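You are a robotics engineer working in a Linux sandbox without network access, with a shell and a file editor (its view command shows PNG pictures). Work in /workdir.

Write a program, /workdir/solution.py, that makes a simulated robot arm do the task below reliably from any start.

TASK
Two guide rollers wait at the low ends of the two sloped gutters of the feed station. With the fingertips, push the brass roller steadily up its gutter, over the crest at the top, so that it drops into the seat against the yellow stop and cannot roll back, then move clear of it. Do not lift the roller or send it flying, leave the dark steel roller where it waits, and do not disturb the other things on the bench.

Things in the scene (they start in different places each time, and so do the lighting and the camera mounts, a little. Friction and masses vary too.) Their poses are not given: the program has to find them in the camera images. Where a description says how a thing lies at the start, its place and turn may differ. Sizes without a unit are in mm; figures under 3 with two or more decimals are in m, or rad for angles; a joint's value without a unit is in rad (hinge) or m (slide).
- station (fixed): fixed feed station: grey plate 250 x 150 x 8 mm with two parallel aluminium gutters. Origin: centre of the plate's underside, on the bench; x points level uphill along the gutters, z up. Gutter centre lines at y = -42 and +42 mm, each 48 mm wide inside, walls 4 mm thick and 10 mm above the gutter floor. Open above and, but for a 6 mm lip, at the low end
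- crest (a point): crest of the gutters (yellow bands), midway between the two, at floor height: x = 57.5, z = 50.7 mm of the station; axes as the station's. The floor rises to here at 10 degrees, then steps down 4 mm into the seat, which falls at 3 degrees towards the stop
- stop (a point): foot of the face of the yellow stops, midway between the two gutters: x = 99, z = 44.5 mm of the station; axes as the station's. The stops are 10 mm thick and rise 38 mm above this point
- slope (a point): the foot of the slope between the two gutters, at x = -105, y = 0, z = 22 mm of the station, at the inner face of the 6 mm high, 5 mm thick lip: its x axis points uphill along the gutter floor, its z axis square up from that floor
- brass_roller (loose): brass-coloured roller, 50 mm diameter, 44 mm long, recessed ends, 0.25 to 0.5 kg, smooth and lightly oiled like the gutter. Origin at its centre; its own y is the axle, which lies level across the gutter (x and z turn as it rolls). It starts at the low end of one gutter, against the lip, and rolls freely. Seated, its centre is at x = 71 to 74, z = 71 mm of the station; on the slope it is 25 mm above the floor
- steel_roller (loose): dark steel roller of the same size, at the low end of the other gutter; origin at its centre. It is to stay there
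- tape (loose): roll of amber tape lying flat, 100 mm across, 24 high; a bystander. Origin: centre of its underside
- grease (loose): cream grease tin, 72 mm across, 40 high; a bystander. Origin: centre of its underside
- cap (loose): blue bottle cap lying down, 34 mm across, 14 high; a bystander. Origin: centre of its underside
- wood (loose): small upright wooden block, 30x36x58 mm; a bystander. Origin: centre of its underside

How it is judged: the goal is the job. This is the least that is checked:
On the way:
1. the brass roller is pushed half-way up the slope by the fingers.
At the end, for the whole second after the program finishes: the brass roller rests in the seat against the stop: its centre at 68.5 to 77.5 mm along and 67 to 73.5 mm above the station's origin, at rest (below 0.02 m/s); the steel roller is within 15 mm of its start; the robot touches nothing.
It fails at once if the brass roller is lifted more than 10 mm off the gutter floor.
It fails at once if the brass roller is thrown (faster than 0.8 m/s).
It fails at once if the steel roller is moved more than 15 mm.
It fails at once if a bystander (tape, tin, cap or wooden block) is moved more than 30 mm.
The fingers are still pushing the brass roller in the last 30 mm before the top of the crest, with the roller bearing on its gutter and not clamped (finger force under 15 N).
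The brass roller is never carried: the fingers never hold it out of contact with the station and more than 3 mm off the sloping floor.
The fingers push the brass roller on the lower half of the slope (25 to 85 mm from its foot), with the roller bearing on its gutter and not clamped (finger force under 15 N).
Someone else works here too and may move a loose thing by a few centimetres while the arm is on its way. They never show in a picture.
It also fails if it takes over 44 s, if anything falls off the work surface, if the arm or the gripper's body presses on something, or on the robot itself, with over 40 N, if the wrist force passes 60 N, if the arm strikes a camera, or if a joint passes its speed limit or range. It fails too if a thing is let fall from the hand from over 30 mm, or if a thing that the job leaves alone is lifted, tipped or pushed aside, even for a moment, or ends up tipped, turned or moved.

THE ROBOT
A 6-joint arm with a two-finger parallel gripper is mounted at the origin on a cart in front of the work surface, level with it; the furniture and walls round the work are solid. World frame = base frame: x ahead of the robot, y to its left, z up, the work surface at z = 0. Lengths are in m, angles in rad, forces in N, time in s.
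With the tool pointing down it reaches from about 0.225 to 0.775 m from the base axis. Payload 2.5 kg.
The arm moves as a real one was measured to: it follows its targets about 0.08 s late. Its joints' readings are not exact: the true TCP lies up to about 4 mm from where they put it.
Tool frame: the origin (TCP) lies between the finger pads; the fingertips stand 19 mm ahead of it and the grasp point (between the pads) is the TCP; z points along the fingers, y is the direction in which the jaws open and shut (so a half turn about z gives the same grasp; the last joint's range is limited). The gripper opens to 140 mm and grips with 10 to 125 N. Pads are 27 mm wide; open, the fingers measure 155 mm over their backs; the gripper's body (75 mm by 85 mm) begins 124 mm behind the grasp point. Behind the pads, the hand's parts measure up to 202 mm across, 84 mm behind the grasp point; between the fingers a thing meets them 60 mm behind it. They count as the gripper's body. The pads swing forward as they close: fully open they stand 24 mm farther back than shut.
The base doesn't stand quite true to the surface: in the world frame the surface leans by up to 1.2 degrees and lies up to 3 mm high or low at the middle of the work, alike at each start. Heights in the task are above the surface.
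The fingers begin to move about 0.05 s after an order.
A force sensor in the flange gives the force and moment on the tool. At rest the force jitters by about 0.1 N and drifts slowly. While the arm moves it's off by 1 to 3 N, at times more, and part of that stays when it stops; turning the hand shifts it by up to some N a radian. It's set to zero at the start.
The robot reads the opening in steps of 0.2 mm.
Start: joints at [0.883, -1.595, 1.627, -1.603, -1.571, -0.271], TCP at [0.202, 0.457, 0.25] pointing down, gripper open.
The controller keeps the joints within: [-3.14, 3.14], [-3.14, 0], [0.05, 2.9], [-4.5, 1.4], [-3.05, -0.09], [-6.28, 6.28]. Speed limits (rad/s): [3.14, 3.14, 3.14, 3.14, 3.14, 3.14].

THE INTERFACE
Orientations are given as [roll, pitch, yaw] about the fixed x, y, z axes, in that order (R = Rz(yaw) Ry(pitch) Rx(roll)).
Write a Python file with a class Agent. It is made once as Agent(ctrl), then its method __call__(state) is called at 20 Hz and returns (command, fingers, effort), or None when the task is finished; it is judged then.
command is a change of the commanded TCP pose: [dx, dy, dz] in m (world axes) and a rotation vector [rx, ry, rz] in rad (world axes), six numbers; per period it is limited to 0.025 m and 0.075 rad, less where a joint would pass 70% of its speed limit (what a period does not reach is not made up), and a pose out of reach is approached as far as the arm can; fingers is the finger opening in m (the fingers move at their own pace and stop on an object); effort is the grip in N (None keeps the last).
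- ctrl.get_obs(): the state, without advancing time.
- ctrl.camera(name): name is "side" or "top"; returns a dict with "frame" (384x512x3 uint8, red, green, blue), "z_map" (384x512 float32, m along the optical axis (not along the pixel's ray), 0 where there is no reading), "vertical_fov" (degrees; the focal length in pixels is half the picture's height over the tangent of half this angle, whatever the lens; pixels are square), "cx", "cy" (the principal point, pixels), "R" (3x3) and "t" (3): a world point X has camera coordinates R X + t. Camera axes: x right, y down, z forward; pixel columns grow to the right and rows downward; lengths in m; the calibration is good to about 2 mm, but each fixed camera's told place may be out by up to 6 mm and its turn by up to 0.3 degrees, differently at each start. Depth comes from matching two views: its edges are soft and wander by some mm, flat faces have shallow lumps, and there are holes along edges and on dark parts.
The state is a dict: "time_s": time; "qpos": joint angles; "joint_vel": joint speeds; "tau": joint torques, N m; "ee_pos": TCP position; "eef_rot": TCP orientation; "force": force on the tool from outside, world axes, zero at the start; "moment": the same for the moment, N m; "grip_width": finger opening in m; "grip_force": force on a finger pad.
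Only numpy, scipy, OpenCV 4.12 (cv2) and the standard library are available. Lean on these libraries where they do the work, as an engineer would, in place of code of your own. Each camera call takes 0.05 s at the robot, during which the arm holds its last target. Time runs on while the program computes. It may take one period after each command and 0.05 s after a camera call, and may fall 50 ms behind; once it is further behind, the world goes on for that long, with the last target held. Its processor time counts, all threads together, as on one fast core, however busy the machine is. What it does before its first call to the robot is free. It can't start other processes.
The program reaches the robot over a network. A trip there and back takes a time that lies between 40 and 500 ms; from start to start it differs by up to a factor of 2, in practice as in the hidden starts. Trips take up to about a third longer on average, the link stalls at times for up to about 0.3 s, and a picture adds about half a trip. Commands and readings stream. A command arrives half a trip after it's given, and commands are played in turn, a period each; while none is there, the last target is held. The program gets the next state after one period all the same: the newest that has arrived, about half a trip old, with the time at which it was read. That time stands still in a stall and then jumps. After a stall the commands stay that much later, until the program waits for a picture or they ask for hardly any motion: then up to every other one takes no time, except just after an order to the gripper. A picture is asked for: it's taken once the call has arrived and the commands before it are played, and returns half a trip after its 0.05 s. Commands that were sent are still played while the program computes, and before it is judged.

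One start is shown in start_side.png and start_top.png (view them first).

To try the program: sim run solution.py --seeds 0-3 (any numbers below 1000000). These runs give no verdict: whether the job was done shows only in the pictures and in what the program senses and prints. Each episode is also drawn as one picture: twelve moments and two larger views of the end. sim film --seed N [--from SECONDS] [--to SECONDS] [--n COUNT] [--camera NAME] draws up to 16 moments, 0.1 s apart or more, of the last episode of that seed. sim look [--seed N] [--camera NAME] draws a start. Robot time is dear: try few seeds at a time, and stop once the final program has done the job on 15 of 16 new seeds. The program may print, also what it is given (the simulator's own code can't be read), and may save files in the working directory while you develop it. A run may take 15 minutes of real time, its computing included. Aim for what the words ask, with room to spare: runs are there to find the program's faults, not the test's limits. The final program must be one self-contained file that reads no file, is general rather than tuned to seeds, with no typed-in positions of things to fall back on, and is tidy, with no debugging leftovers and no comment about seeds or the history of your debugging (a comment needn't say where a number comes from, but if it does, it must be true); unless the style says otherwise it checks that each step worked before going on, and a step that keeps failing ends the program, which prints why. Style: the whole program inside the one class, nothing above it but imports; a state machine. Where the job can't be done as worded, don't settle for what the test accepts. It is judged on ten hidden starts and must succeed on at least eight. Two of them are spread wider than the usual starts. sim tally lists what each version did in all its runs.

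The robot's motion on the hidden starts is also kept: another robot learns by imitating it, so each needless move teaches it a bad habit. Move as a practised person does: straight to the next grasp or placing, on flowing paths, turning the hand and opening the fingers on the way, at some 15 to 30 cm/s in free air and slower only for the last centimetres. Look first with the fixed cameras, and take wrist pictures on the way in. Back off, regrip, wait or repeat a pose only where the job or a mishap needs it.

View /workdir/start_side.png

View /workdir/start_top.png

```bash
cd /workdir; ls -la; sim --help; sim run --help; sim look --help; sim film --help; python3 -V; nproc
```

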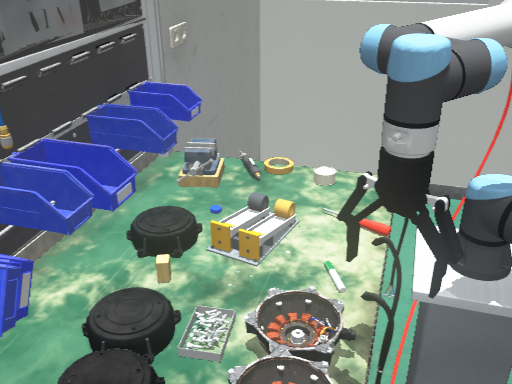

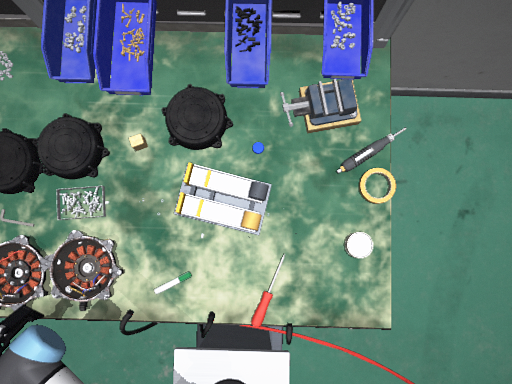

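```text
total 600
drwxr-xr-x  3 agent agent   4096 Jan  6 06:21 .
drwxr-xr-x 23 root  root    4096 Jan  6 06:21 ..
drwxr-xr-x  2 agent agent   4096 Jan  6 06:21 pics
-rw-r--r--  1 agent agent 280059 Jan  1  1970 start_side.png
-rw-r--r--  1 agent agent 318631 Jan  1  1970 start_top.png
usage: sim [-h] {run,look,film,tally} ...

positional arguments:
  {run,look,film,tally}

options:
  -h, --help            show this help message and exit
usage: sim run [-h] [--seeds SEEDS] [--film] program

positional arguments:
  program

options:
  -h, --help     show this help message and exit
  --seeds SEEDS
  --film
usage: sim look [-h] [--seed SEED] [--camera CAMERA]

options:
  -h, --help       show this help message and exit
  --seed SEED
  --camera CAMERA
usage: sim film [-h] [--seed SEED] [--from START] [--to STOP] [--n N]
                [--camera CAMERA]

options:
  -h, --help       show this help message and exit
  --seed SEED
  --from START
  --to STOP
  --n N
  --camera CAMERA
Python 3.13.15
4
```

```bash
cd /workdir; for s in 0 1 2 3 4 5 6 7; do sim look --seed $s --camera top; done; ls pics
mkdir -p data
cat > grab.py <<'E'
import numpy as np, pickle, time, os
class Agent:
    def __init__(s, ctrl):
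        s.c=ctrl
    def __call__(s, st):
        d={'st':st}
        for n in ('top','side'):
            d[n]=s.c.camera(n)
            print(n, s.c.get_obs()['time_s'])
        print(st)
        print({k:v for k,v in d['top'].items() if k not in('frame','z_map')})
        print({k:v for k,v in d['side'].items() if k not in('frame','z_map')})
        pickle.dump(d,open('data/g%d.pkl'%len(os.listdir('data')),'wb'))
        return None
E
sim run grab.py --seeds 0-1; ls data pics
```

```text
picture: /workdir/pics/look_1.png
picture: /workdir/pics/look_2.png
picture: /workdir/pics/look_3.png
picture: /workdir/pics/look_4.png
picture: /workdir/pics/look_5.png
picture: /workdir/pics/look_6.png
picture: /workdir/pics/look_7.png
picture: /workdir/pics/look_8.png
look_1.png
look_2.png
look_3.png
look_4.png
look_5.png
look_6.png
look_7.png
look_8.png
seed 0: ran (1.74 s)
  peaks (forces smoothed over 0.04 s; joint_speed as a share of its limit): {'wrist_N': 0.02, 'joint_speed': 0.0}
  printed:
    top 0.1583
    side 0.3833
    {'time_s': 0.0, 'qpos': array([ 0.882696, -1.5945  ,  1.6272  , -1.6035  , -1.5708  , -0.271308]), 'joint_vel': array([ 0.00126692, -0.00036669, -0.00219598, -0.00150529, -0.00184404,
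           -0.00018452]), 'tau': array([ 1.39289909e-01, -2.33685127e+01, -2.36529726e+01, -2.66410931e+00,
           -1.48156851e-02,  2.11942626e-02]), 'ee_pos': array([0.20241753, 0.45720406, 0.25019886]), 'eef_rot': array([ 3.14158813e+00, -2.55445470e-06,  1.15400400e+00]), 'force': array([0., 0., 0.]), 'moment': array([-4.76335004e-05, -6.70218568e-04,  4.05422182e-04]), 'grip_force': 0.0, 'grip_width': 0.14007}
    {'vertical_fov': 42.75025882696923, 'cx': 253.73543094441942, 'cy': 187.69762198242827, 'R': array([[ 2.69292105e-03, -9.99832450e-01, -1.81057760e-02],
           [-9.92720579e-01, -4.92754908e-04, -1.20439235e-01],
           [ 1.20410133e-01,  1.82983097e-02, -9.92555576e-01]]), 't': array([-0.02976007,  0.6152891 ,  1.30367479])}
    {'vertical_fov': 40.3624588643383, 'cx': 250.88489156936086, 'cy': 195.55639612903272, 'R': array([[-0.95652403, -0.29074049, -0.02305947],
           [-0.12157032,  0.46932947, -0.87461449],
           [ 0.26510834, -0.83378643, -0.48427033]]), 't': array([0.55143826, 0.15150846, 1.32540722])}
seed 1: ran (1.67 s)
  peaks (forces smoothed over 0.04 s; joint_speed as a share of its limit): {'wrist_N': 0.02, 'joint_speed': 0.0}
  printed:
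    top 0.15
    side 0.3333
    {'time_s': 0.0, 'qpos': array([ 0.882696, -1.5945  ,  1.6272  , -1.6035  , -1.5708  , -0.271296]), 'joint_vel': array([-0.00024597,  0.00069979, -0.0018733 , -0.00068581,  0.00236587,
            0.0017244 ]), 'tau': array([  0.15078976, -23.43805227, -23.62672593,  -2.65623387,
             0.04378499,   0.04936575]), 'ee_pos': array([0.20241753, 0.45720406, 0.25019886]), 'eef_rot': array([ 3.14158813e+00, -2.55450898e-06,  1.15399200e+00]), 'force': array([0., 0., 0.]), 'moment': array([0.00776821, 0.00517851, 0.00292715]), 'grip_force': 0.0, 'grip_width': 0.14007}
    {'vertical_fov': 42.75025882696923, 'cx': 253.73543094441942, 'cy': 187.69762198242827, 'R': array([[-0.01921792, -0.99969904, -0.01524815],
           [-0.9952021 ,  0.02059039, -0.09564941],
           [ 0.09593459,  0.0133368 , -0.99529829]]), 't': array([-0.03438634,  0.58320591,  1.31375612])}
    {'vertical_fov': 40.3624588643383, 'cx': 250.88489156936086, 'cy': 195.55639612903272, 'R': array([[-0.96089188, -0.27640522, -0.01693936],
           [-0.12377363,  0.48339484, -0.86660805],
           [ 0.24772338, -0.83062   , -0.49870186]]), 't': array([0.54878723, 0.14907247, 1.34745571])}
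2 run
data:
g0.pkl
g1.pkl

pics:
look_1.png
look_2.png
look_3.png
look_4.png
look_5.png
look_6.png
look_7.png
look_8.png
```

```bash
cd /workdir; python3 -c "
import cv2,numpy as np
im=[cv2.imread('pics/look_%d.png'%i) for i in range(1,9)]
print(im[0].shape)
cv2.imwrite('m.png',np.vstack([np.hstack(im[i:i+3]) if i<6 else np.hstack(im[6:]+[im[0]*0]) for i in (0,3,6)]))
import pickle
d=pickle.load(open('data/g0.pkl','rb'))
o=[]
for n in ('top','side'):
  f=d[n]['frame'][:,:,::-1];z=d[n]['z_map'];c=d[n]
  F=192/np.tan(np.radians(c['vertical_fov'])/2)
  v,u=np.mgrid[:384,:512]
  P=np.dstack([(u-c['cx'])/F*z,(v-c['cy'])/F*z,z]); W=(P-c['t'])@c['R']
  h=cv2.applyColorMap(np.clip((W[...,2]+.01)/.11*255,0,255).astype('u1'),cv2.COLORMAP_TURBO);h[z==0]=0
  o.append(np.hstack([cv2.resize(x[120:290,150:350],None,fx=4,fy=4,interpolation=cv2.INTER_NEAREST) for x in (f,h)]))
cv2.imwrite('m2.png',np.vstack(o))
"
```

View /workdir/m.png

View /workdir/m2.png

```text
(384, 512, 3)
```

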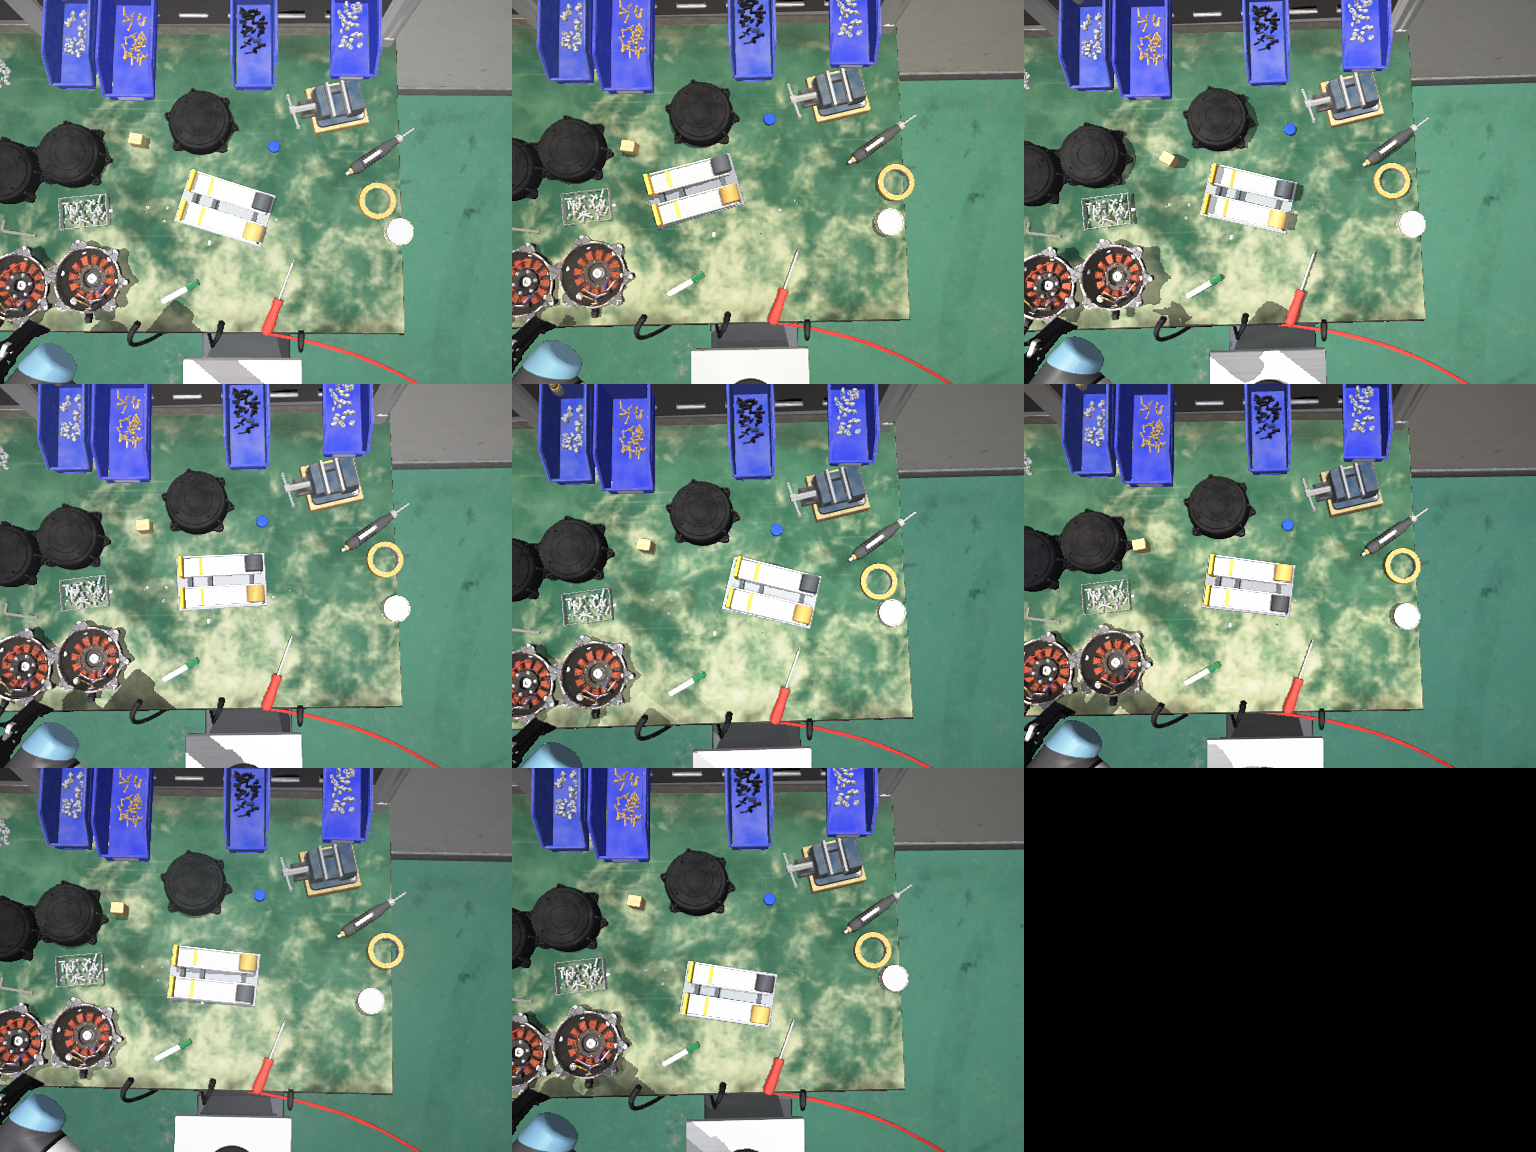

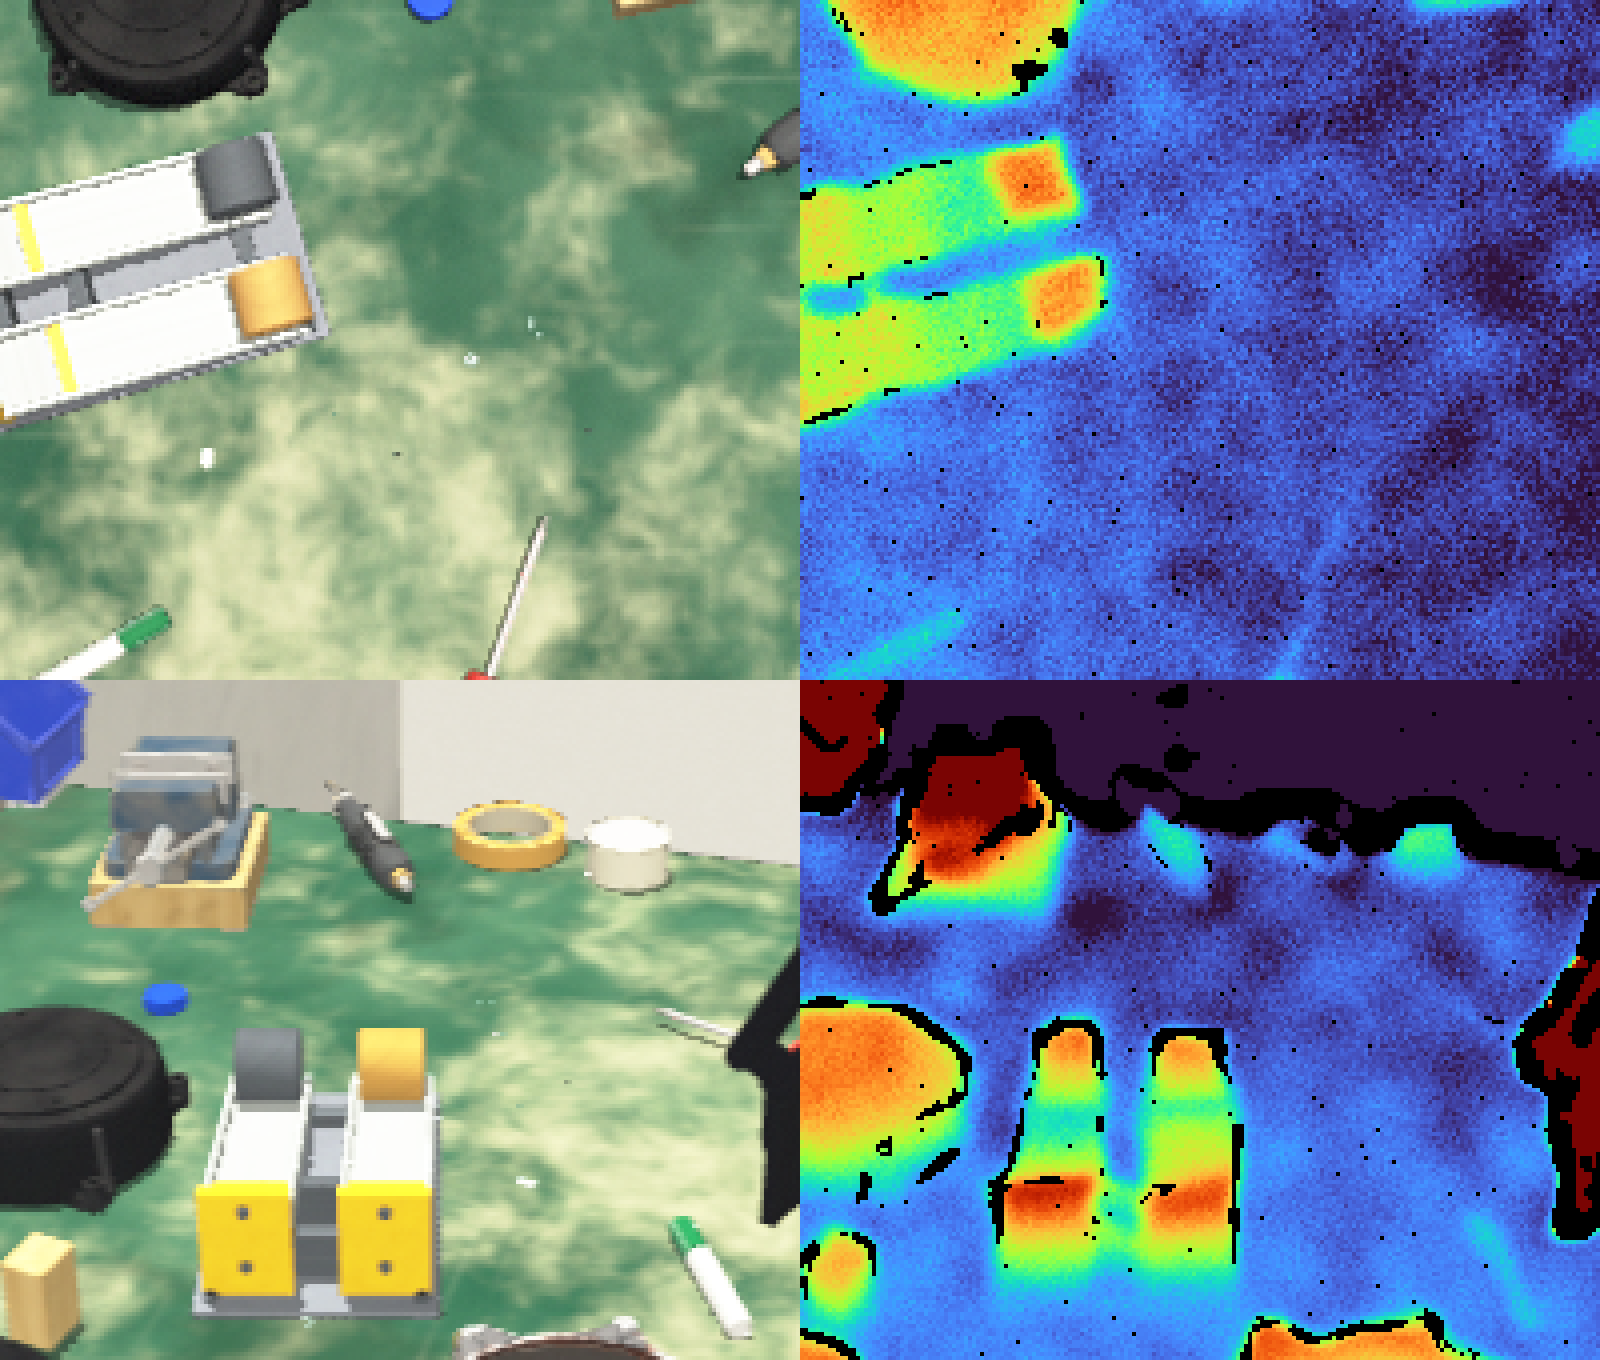

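```bash
cd /workdir; cat > solution.py <<'E'
import cv2
import numpy as np
from scipy.interpolate import BPoly
from scipy.ndimage import gaussian_filter1d, map_coordinates
from scipy.spatial.transform import Rotation, Slerp


class Agent:
    """Pushes the brass roller up its gutter, over the crest and into the seat.

    States: look -> approach -> align -> push -> check_seat -> retreat -> finish.
    The hand leans back as it pushes, so the top camera sees fingertips and roller
    together and its calibration error drops out of the length of the push.
    """

    PERIOD = 0.05

    # The station, in its own frame (m, rad).
    GUTTER_Y = 0.042
    SLOPE = np.radians(10.0)
    FOOT_X, FOOT_Z = -0.105, 0.022
    CREST_X, CREST_Z = 0.0575, 0.0507
    STOP_X, STOP_TOP = 0.099, 0.0825
    RADIUS = 0.025
    WAITING_X, WAITING_Z = -0.0934, 0.0494  # centre of a roller against the lip
    SEATED_X, SEATED_Z = 0.0725, 0.071      # centre of a seated roller

    # The hand.
    LEAN = np.radians(27.0)
    OPENING = 0.014                         # two fingertips keep the roller square
    EFFORT = 10.0
    TIP_AHEAD, PAD_WIDTH, PAD_THICKNESS = 0.019, 0.027, 0.0075

    # The motion. Paths are those of the fingertips' leading edge.
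    STANDOFF = 0.024                        # gap to the roller at the end of the approach
    HOVER = 0.012                           # height there above the roller's centre
    BELOW_CENTRE = 0.003                    # where the edge meets the roller
    RELEASE_X = 0.0645                      # roller centre at the end of the push
    FREE_SPEED, PUSH_SPEED, TOUCH_SPEED = 0.28, 0.08, 0.035
    ACCELERATION = 0.7
    FORCE_LIMIT = 12.0
    MAX_TRIES = 3

    CELL = 0.005                            # grid of the height map

    def __init__(self, ctrl):
        self.ctrl = ctrl
        self.state = self.look
        self.failures = {}
        self.path = []                      # TCP poses still to be commanded
        self.position = self.rotation = None  # commanded TCP pose
        self.origin = self.axes = None      # station frame, as the top camera has it
        self.lane = 0.0                     # y of the brass roller's gutter
        self.offset = np.zeros(3)           # from the camera's world to the arm's
        self.hand = None                    # orientation of the hand while it pushes
        self.rest_force = np.zeros(3)
        self.template = self.station_heights()

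    def __call__(self, obs):
        if self.position is None:
            self.adopt_pose(obs)
        while self.state is not None:
            next_state = self.state(obs)
            if next_state == self.state and self.path:
                return self.next_command(), self.OPENING, self.EFFORT
            self.state = next_state
            obs = self.ctrl.get_obs()
        return None

    # ---------------------------------------------------------------- states

    def look(self, obs):
        """Find the station and the brass roller, and plan the way there."""
        picture = self.ctrl.camera("top")
        if not self.locate_station(picture):
            return self.retry("cannot find the station with its brass roller", self.look)
        self.hand = self.pushing_orientation()
        self.plan_approach()
        return self.approach

    def approach(self, obs):
        if np.linalg.norm(obs["force"]) > 2 * self.FORCE_LIMIT:
            return self.give_up("the hand met something on its way to the roller")
        return self.approach if self.path else self.align

    def align(self, obs):
        """See that the roller still waits, and where the fingertips truly are."""
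        picture = self.ctrl.camera("top")
        obs = self.ctrl.get_obs()
        if np.linalg.norm(obs["ee_pos"] - self.position) > 0.01:
            return self.retry("the arm has not reached the roller", self.align)
        if abs(obs["grip_width"] - self.OPENING) > 0.005:
            return self.retry("the fingers have not closed", self.align)
        roller = self.find_roller(picture, self.lane, self.WAITING_X, self.WAITING_Z)
        if roller is None or abs(roller[0] - self.WAITING_X) > 0.008:
            return self.retry("the brass roller is not at the foot of its gutter", self.align)
        error = self.fingertip_error(picture, obs)
        if error is None:
            return self.retry("cannot see the fingertips", self.align)
        self.offset -= self.axes @ error
        self.rest_force = obs["force"]
        self.plan_push()
        return self.push

    def push(self, obs):
        if np.linalg.norm(obs["force"] - self.rest_force) > self.FORCE_LIMIT:
            self.plan_relief(obs)
            return self.relieve
        return self.push if self.path else self.check_seat

    def relieve(self, obs):
        return self.relieve if self.path else self.check_seat

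    def check_seat(self, obs):
        """The fingers stay behind the roller until it is seen in the seat."""
        picture = self.ctrl.camera("top")
        edge_x = self.edge()[0]
        expected = min(edge_x + self.RADIUS + 0.005, self.SEATED_X)
        roller = self.find_roller(picture, self.lane, expected, self.centre_height(expected))
        if roller is None:
            return self.retry("lost sight of the brass roller", self.check_seat)
        if roller[0] > self.SEATED_X - 0.005:
            self.plan_retreat()
            return self.retreat
        if roller[0] > self.RELEASE_X - 0.002:
            return self.retry("the roller does not settle in the seat", self.check_seat)
        self.plan_slope(edge_x + self.RELEASE_X - roller[0])
        return self.retry("the roller does not go over the crest", self.push)

    def retreat(self, obs):
        return self.retreat if self.path else self.finish

    def finish(self, obs):
        if np.linalg.norm(obs["ee_pos"] - self.position) > 0.03:
            return self.give_up("the arm did not move clear of the roller")
        print("done: the brass roller is in its seat")
        return None

    def retry(self, reason, state):
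        self.failures[reason] = self.failures.get(reason, 0) + 1
        return state if self.failures[reason] <= self.MAX_TRIES else self.give_up(reason)

    @staticmethod
    def give_up(reason):
        print("stopped:", reason)
        return None

    # ---------------------------------------------------------------- motion

    def adopt_pose(self, obs):
        self.position = np.array(obs["ee_pos"], float)
        self.rotation = Rotation.from_euler("xyz", obs["eef_rot"])

    def next_command(self):
        position, rotation = self.path.pop(0)
        command = np.r_[position - self.position, (rotation * self.rotation.inv()).as_rotvec()]
        self.position, self.rotation = position, rotation
        return command

    def pushing_orientation(self):
        """Fingers side by side across the gutter, pointing down and a little uphill."""
        along, _, up = self.axes.T
        z = np.sin(self.LEAN) * along - np.cos(self.LEAN) * up
        x = np.cos(self.LEAN) * along + np.sin(self.LEAN) * up
        options = [Rotation.from_matrix(np.c_[s * x, np.cross(z, s * x), z]) for s in (1, -1)]
        return min(options, key=lambda r: (r * self.rotation.inv()).magnitude())

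    def edge_from_tcp(self):
        """From the TCP to the fingertips' leading edge, in station axes."""
        sin, cos = np.sin(self.LEAN), np.cos(self.LEAN)
        return (self.TIP_AHEAD * np.array([sin, 0, -cos])
                + self.PAD_WIDTH / 2 * np.array([cos, 0, sin]))

    def edge(self, tcp=None):
        """The leading edge in the station's frame, for a TCP (default: the commanded)."""
        tcp = self.position if tcp is None else tcp
        return (tcp - self.offset - self.origin) @ self.axes + self.edge_from_tcp()

    def centre_height(self, x):
        """Height of the roller's centre as it passes x on its way to the crest."""
        rise = (np.minimum(x, self.CREST_X) - self.WAITING_X) * np.tan(self.SLOPE)
        return self.WAITING_Z + rise

    def push_line(self, x):
        """Points of the line along which the leading edge pushes."""
        z = self.centre_height(x + self.RADIUS) - self.BELOW_CENTRE
        return np.c_[x, np.full_like(x, self.lane), z]

    @staticmethod
    def bezier(*controls):
        return BPoly(np.array(controls)[:, None], [0, 1])(np.linspace(0, 1, 200))

    def plan(self, edge_points, speed):
        """Time a path from rest to rest under a speed limit (one, or one per point)."""
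        points = self.origin + self.offset + (edge_points - self.edge_from_tcp()) @ self.axes.T
        steps = np.linalg.norm(np.diff(points, axis=0), axis=1)
        s = np.r_[0, np.cumsum(steps)]
        limit = np.broadcast_to(speed, s.shape).copy()
        limit[[0, -1]] = 0
        v = np.sqrt((limit ** 2 + 2 * self.ACCELERATION * abs(s[:, None] - s)).min(axis=1))
        t = np.r_[0, np.cumsum(2 * steps / (v[1:] + v[:-1]))]
        ticks = np.arange(-self.PERIOD, t[-1] + 2 * self.PERIOD, self.PERIOD)
        travel = gaussian_filter1d(np.interp(ticks, t, s), 1.0, mode="nearest", radius=1)[1:]
        positions = np.column_stack([np.interp(travel, s, axis) for axis in points.T])
        turn = Slerp([0, 1], Rotation.concatenate([self.rotation, self.hand]))
        self.path = list(zip(positions, turn(np.minimum(travel / (0.9 * s[-1]), 1))))

    def plan_approach(self):
        """One arc: high over the bench and the station, then down behind the roller."""
        start = self.edge()
        goal = np.array([self.WAITING_X - self.RADIUS - self.STANDOFF, self.lane,
                         self.WAITING_Z + self.HOVER])
        midway = np.r_[(start[:2] + goal[:2]) / 2, start[2]]
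        self.plan(self.bezier(start, midway, goal + [-0.01, 0, 0.14], goal), self.FREE_SPEED)

    def plan_push(self):
        self.plan_slope(self.RELEASE_X - self.RADIUS)

    def plan_slope(self, end_x):
        """Merge into the push line and follow it, gently at first touch and at the crest."""
        start = self.edge()
        x = np.linspace(start[0], end_x, 200)
        points = self.push_line(x)
        merge = np.clip(1 - (x - x[0]) / min(self.STANDOFF, x[-1] - x[0]), 0, 1) ** 2
        points += merge[:, None] * (start - points[0])
        centre = x + self.RADIUS
        speed = np.interp(
            centre,
            [self.WAITING_X - 0.015, self.WAITING_X - 0.004, self.WAITING_X + 0.003,
             self.WAITING_X + 0.02, self.CREST_X - 0.025, self.CREST_X],
            [self.PUSH_SPEED, self.TOUCH_SPEED, self.TOUCH_SPEED,
             self.PUSH_SPEED, self.PUSH_SPEED, self.TOUCH_SPEED])
        self.plan(points, speed)

    def plan_relief(self, obs):
        """Draw back to just short of where the fingers were blocked."""
        blocked = self.edge(obs["ee_pos"])
        self.plan(self.bezier(self.edge(), blocked + [-0.005, 0, 0.002]), self.FREE_SPEED)

    def plan_retreat(self):
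        start = self.edge()
        self.plan(self.bezier(start, start + [-0.02, 0, 0.015], start + [-0.04, 0, 0.08]),
                  self.FREE_SPEED)

    # ------------------------------------------------------------ perception

    @staticmethod
    def focal_length(picture):
        return picture["frame"].shape[0] / 2 / np.tan(np.radians(picture["vertical_fov"]) / 2)

    def point_cloud(self, picture):
        v, u = np.nonzero(picture["z_map"])
        f = self.focal_length(picture)
        rays = np.c_[(u - picture["cx"]) / f, (v - picture["cy"]) / f, np.ones(len(u))]
        return (rays * picture["z_map"][v, u, None] - picture["t"]) @ picture["R"]

    def patch(self, picture, centre, half_x, half_y):
        """Colours on a level millimetre grid round a point of the station's frame."""
        x, y = np.mgrid[-half_x:half_x + 5e-4:1e-3, -half_y:half_y + 5e-4:1e-3]
        grid = np.dstack([x, y, 0 * x]) + centre
        seen = (self.origin + grid @ self.axes.T) @ picture["R"].T + picture["t"]
        pixels = self.focal_length(picture) * seen[..., :2] / seen[..., 2:]
        pixels += [picture["cx"], picture["cy"]]
        colours = cv2.remap(picture["frame"], pixels.astype(np.float32), None, cv2.INTER_LINEAR)
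        return grid, colours.astype(float)

    def station_heights(self):
        """Height map of the station with its two waiting rollers (rows y, columns x)."""
        y, x = np.mgrid[-17:18, -27:28] * self.CELL
        across = abs(abs(y) - self.GUTTER_Y)
        gutter = (across < 0.028) & (x > self.FOOT_X - 0.005) & (x < self.STOP_X + 0.01)
        floor = np.minimum(self.FOOT_Z + (x - self.FOOT_X) * np.tan(self.SLOPE), self.CREST_Z)
        bulge = self.RADIUS ** 2 - (x - self.WAITING_X) ** 2
        heights = np.select(
            [(bulge > 0) & (across < 0.022), gutter & (x > self.STOP_X), gutter,
             (abs(x) < 0.125) & (abs(y) < 0.075)],
            [self.WAITING_Z + np.sqrt(abs(bulge)), self.STOP_TOP, floor, 0.008])
        return cv2.GaussianBlur(heights.astype(np.float32), (0, 0), 1.0)

    @staticmethod
    def bench_plane(points):
        """Coefficients of z = a x + b y + c for the bench."""
        points = points[::7]
        design = np.c_[points[:, :2], np.ones(len(points))]
        plane = np.zeros(3)
        for tolerance in (0.025, 0.012, 0.007, 0.006):
            near = abs(points[:, 2] - design @ plane) < tolerance
            plane = np.linalg.lstsq(design[near], points[near, 2], rcond=None)[0]
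        return plane

    def match_station(self, points, plane):
        """Best (score, place, yaw) of the station's height map among the points."""
        size, middle = 200, np.array([0.5, 0.0])  # the bench in front of the arm
        heights = np.clip(points[:, 2] - points[:, :2] @ plane[:2] - plane[2], 0, 0.1)
        cells = np.rint((points[:, :2] - middle) / self.CELL).astype(int) + size // 2
        inside = ((cells >= 0) & (cells < size)).all(axis=1)
        index = cells[inside] @ [1, size]
        total = np.bincount(index, heights[inside], size * size)
        count = np.bincount(index, minlength=size * size)
        height_map = (total / np.maximum(count, 1)).reshape(size, size).astype(np.float32)

        def match(degrees):
            turn = cv2.getRotationMatrix2D((size // 2, size // 2), float(degrees), 1)
            turned = cv2.warpAffine(height_map, turn, (size, size))
            scores = cv2.matchTemplate(turned, self.template, cv2.TM_CCOEFF_NORMED)
            _, score, _, corner = cv2.minMaxLoc(scores)
            centre = np.add(corner, np.array(self.template.shape[::-1]) // 2)
            cell = cv2.invertAffineTransform(turn) @ np.r_[centre, 1]
            return score, middle + (cell - size // 2) * self.CELL, degrees

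        coarse = max(map(match, range(0, 360, 8)), key=lambda m: m[0])[2]
        score, place, degrees = max(map(match, range(coarse - 4, coarse + 5, 2)),
                                    key=lambda m: m[0])
        return score, place, np.radians(degrees)

    def set_frame(self, plane, place, yaw):
        up = np.r_[-plane[:2], 1]
        along = np.array([np.cos(yaw), np.sin(yaw), plane[:2] @ [np.cos(yaw), np.sin(yaw)]])
        axes = np.c_[along, np.cross(up, along), up]
        self.axes = axes / np.linalg.norm(axes, axis=0)
        self.origin = np.r_[place, plane @ np.r_[place, 1]]

    def locate_station(self, picture):
        """Place the station by its shape, then exactly by the roller and the crest bands."""
        points = self.point_cloud(picture)
        plane = self.bench_plane(points)
        score, place, yaw = self.match_station(points, plane)
        if score < 0.6:
            return False
        self.set_frame(plane, place, yaw)
        lanes = (-self.GUTTER_Y, self.GUTTER_Y)
        rollers = [self.find_roller(picture, y, self.WAITING_X, self.WAITING_Z) for y in lanes]
        found = [(y, roller) for y, roller in zip(lanes, rollers) if roller is not None]
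        bands = [self.find_band(picture, y) for y in lanes]
        if len(found) != 1 or any(band is None for band in bands):
            return False
        self.lane, roller = found[0]
        crest = np.mean(bands, axis=0) + [0, self.lane, 0]
        run = crest - roller
        if abs(run[0] - (self.CREST_X - self.WAITING_X)) > 0.012:
            return False
        roller = self.origin + self.axes @ roller
        self.set_frame(plane, place, yaw + np.arctan2(run[1], run[0]))
        self.origin = roller - self.axes @ [self.WAITING_X, self.lane, self.WAITING_Z]
        return True

    @staticmethod
    def largest_blob(mask):
        count, labels, stats, _ = cv2.connectedComponentsWithStats(mask.astype(np.uint8))
        return labels == 1 + stats[1:, cv2.CC_STAT_AREA].argmax() if count > 1 else mask

    def find_roller(self, picture, lane, x, z):
        """Centre of the brass roller near a point of a gutter, or None."""
        grid, colours = self.patch(picture, [x, lane, z], 0.045, 0.034)
        red, green, blue = colours.transpose(2, 0, 1)
        blob = self.largest_blob((red - blue > 0.28 * red + 10) & (red > 1.03 * green))
        return grid[blob].mean(axis=0) if 1400 < blob.sum() < 3200 else None

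    def find_band(self, picture, lane):
        """Centre of the yellow band on a gutter's crest, or None."""
        grid, colours = self.patch(picture, [self.CREST_X, lane, self.CREST_Z], 0.02, 0.034)
        yellow = colours[..., :2].min(axis=2) - colours[..., 2]
        blob = self.largest_blob(yellow > max(30, 0.55 * yellow.max()))
        return grid[blob].mean(axis=0) if 120 < blob.sum() < 900 else None

    def fingertip_error(self, picture, obs):
        """Where the leading edge is seen less where the arm puts it, or None."""
        expected = self.edge(obs["ee_pos"])
        grid, colours = self.patch(picture, expected - [0.006, 0, 0], 0.026, 0.036)
        return np.zeros(3)
E
cat > off.py <<'E'
import pickle,sys,time,numpy as np,cv2,glob
from solution import Agent
for f in sorted(glob.glob('data/g*.pkl')):
    d=pickle.load(open(f,'rb')); a=Agent(None); p=d['top']
    t=time.process_time(); pts=a.point_cloud(p); pl=a.bench_plane(pts); m=a.match_station(pts,pl); print(pl,m,time.process_time()-t)
    print('side plane',a.bench_plane(a.point_cloud(d['side'])))
    a.set_frame(pl,m[1],m[2])
    for y in(-.042,.042): print(a.find_roller(p,y,a.WAITING_X,a.WAITING_Z),a.find_band(p,y))
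    print(a.locate_station(p),a.origin,a.axes[:,0])
    for y in(-.042,.042): print(a.find_roller(p,y,a.WAITING_X,a.WAITING_Z),a.find_band(p,y))
    g,c=a.patch(p,[a.WAITING_X,a.lane,a.WAITING_Z],.045,.034); print(c[14:80:3,34].astype(int).tolist()); print(c[45,6:64:3].astype(int).tolist())
    g,c=a.patch(p,[a.CREST_X,a.lane,a.CREST_Z],.07,.034); print(c[55:135:3,34].astype(int).tolist())
    a.adopt_pose(d['st']); a.hand=a.pushing_orientation(); a.plan_approach()
    print(len(a.path)); print(np.round([a.edge(q) for q,_ in a.path[::4]],3))
E
python3 off.py
```

```text
[ 0.0050215   0.02430557 -0.00098138] (0.9117336273193359, array([0.58377603, 0.16002055]), np.float64(1.8151424220741028)) 0.572079741
side plane [0.00510348 0.01819367 0.00144013]
None [ 0.04756295 -0.03759564  0.0507    ]
[-0.09930946  0.04334775  0.0494    ] [0.04554786 0.04651637 0.0507    ]
True [0.58174371 0.15432699 0.00569085] [-0.26250302  0.9646774   0.02212888]
None [ 0.0516861  -0.04189082  0.0507    ]
[-0.09339419  0.04200268  0.0494    ] [0.0514375 0.0417175 0.0507   ]
[[179, 188, 179], [189, 191, 197], [178, 161, 139], [217, 165, 92], [237, 188, 106], [244, 198, 113], [247, 207, 117], [250, 216, 123], [252, 223, 127], [253, 227, 131], [253, 228, 131], [252, 225, 129], [252, 221, 127], [249, 214, 122], [245, 202, 114], [239, 191, 108], [230, 178, 101], [217, 163, 91], [177, 137, 87], [156, 148, 130], [220, 223, 216], [255, 255, 254]]
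[[152, 156, 162], [247, 237, 211], [254, 231, 147], [253, 228, 131], [254, 232, 135], [254, 233, 137], [254, 230, 135], [253, 227, 133], [253, 228, 133], [253, 228, 132], [253, 225, 129], [252, 223, 128], [252, 223, 128], [253, 227, 130], [254, 228, 132], [255, 225, 127], [218, 163, 90], [170, 142, 99], [244, 244, 242], [218, 221, 215]]
[[252, 252, 253], [254, 253, 237], [255, 254, 120], [255, 254, 122], [255, 253, 142], [251, 248, 208], [250, 251, 251], [251, 251, 249], [250, 251, 247], [250, 251, 247], [251, 251, 248], [251, 251, 248], [249, 250, 246], [251, 252, 248], [251, 252, 249], [251, 252, 249], [251, 252, 249], [250, 251, 248], [243, 240, 216], [213, 186, 108], [212, 167, 62], [247, 228, 101], [255, 255, 125], [255, 255, 121], [221, 200, 95], [77, 113, 89], [74, 114, 86]]
59
[[ 0.417  0.284  0.228]
 [ 0.404  0.278  0.228]
 [ 0.366  0.262  0.228]
 [ 0.315  0.24   0.227]
 [ 0.263  0.218  0.225]
 [ 0.212  0.196  0.222]
 [ 0.161  0.174  0.218]
 [ 0.109  0.152  0.212]
 [ 0.059  0.13   0.203]
 [ 0.008  0.109  0.192]
 [-0.041  0.088  0.176]
 [-0.088  0.067  0.154]
 [-0.127  0.05   0.118]
 [-0.142  0.043  0.078]
 [-0.142  0.042  0.062]]
[0.00381789 0.02032091 0.00459459] (1.0, array([0.09326699, 0.29735207]), np.float64(1.6406094968746698)) 0.4477951120000001
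side plane [ 0.00230422  0.01884585 -0.00081704]
None None
None None
False [0.09326699 0.29735207 0.01099314] [-0.06974252  0.9973645   0.02000108]
None None
None None
[[0, 0, 0], [0, 0, 0], [0, 0, 0], [0, 0, 0], [0, 0, 0], [0, 0, 0], [0, 0, 0], [0, 0, 0], [0, 0, 0], [0, 0, 0], [0, 0, 0], [0, 0, 0], [0, 0, 0], [0, 0, 0], [0, 0, 0], [0, 0, 0], [0, 0, 0], [0, 0, 0], [0, 0, 0], [0, 0, 0], [0, 0, 0], [0, 0, 0]]
[[99, 148, 125], [93, 147, 123], [91, 147, 123], [92, 148, 124], [96, 148, 125], [94, 146, 123], [95, 146, 124], [99, 147, 125], [0, 0, 0], [0, 0, 0], [0, 0, 0], [0, 0, 0], [0, 0, 0], [0, 0, 0], [0, 0, 0], [0, 0, 0], [0, 0, 0], [0, 0, 0], [0, 0, 0], [0, 0, 0]]
[[0, 0, 0], [0, 0, 0], [0, 0, 0], [0, 0, 0], [0, 0, 0], [0, 0, 0], [0, 0, 0], [0, 0, 0], [0, 0, 0], [0, 0, 0], [0, 0, 0], [0, 0, 0], [0, 0, 0], [0, 0, 0], [0, 0, 0], [0, 0, 0], [0, 0, 0], [0, 0, 0], [0, 0, 0], [0, 0, 0], [0, 0, 0], [0, 0, 0], [0, 0, 0], [0, 0, 0], [0, 0, 0], [0, 0, 0], [0, 0, 0]]
41
[[ 0.177 -0.121  0.225]
 [ 0.164 -0.116  0.225]
 [ 0.125 -0.101  0.224]
 [ 0.073 -0.082  0.22 ]
 [ 0.02  -0.063  0.213]
 [-0.031 -0.044  0.201]
 [-0.079 -0.026  0.18 ]
 [-0.12  -0.01   0.145]
 [-0.141 -0.002  0.097]
 [-0.143 -0.     0.067]
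 [-0.142  0.     0.061]]
```

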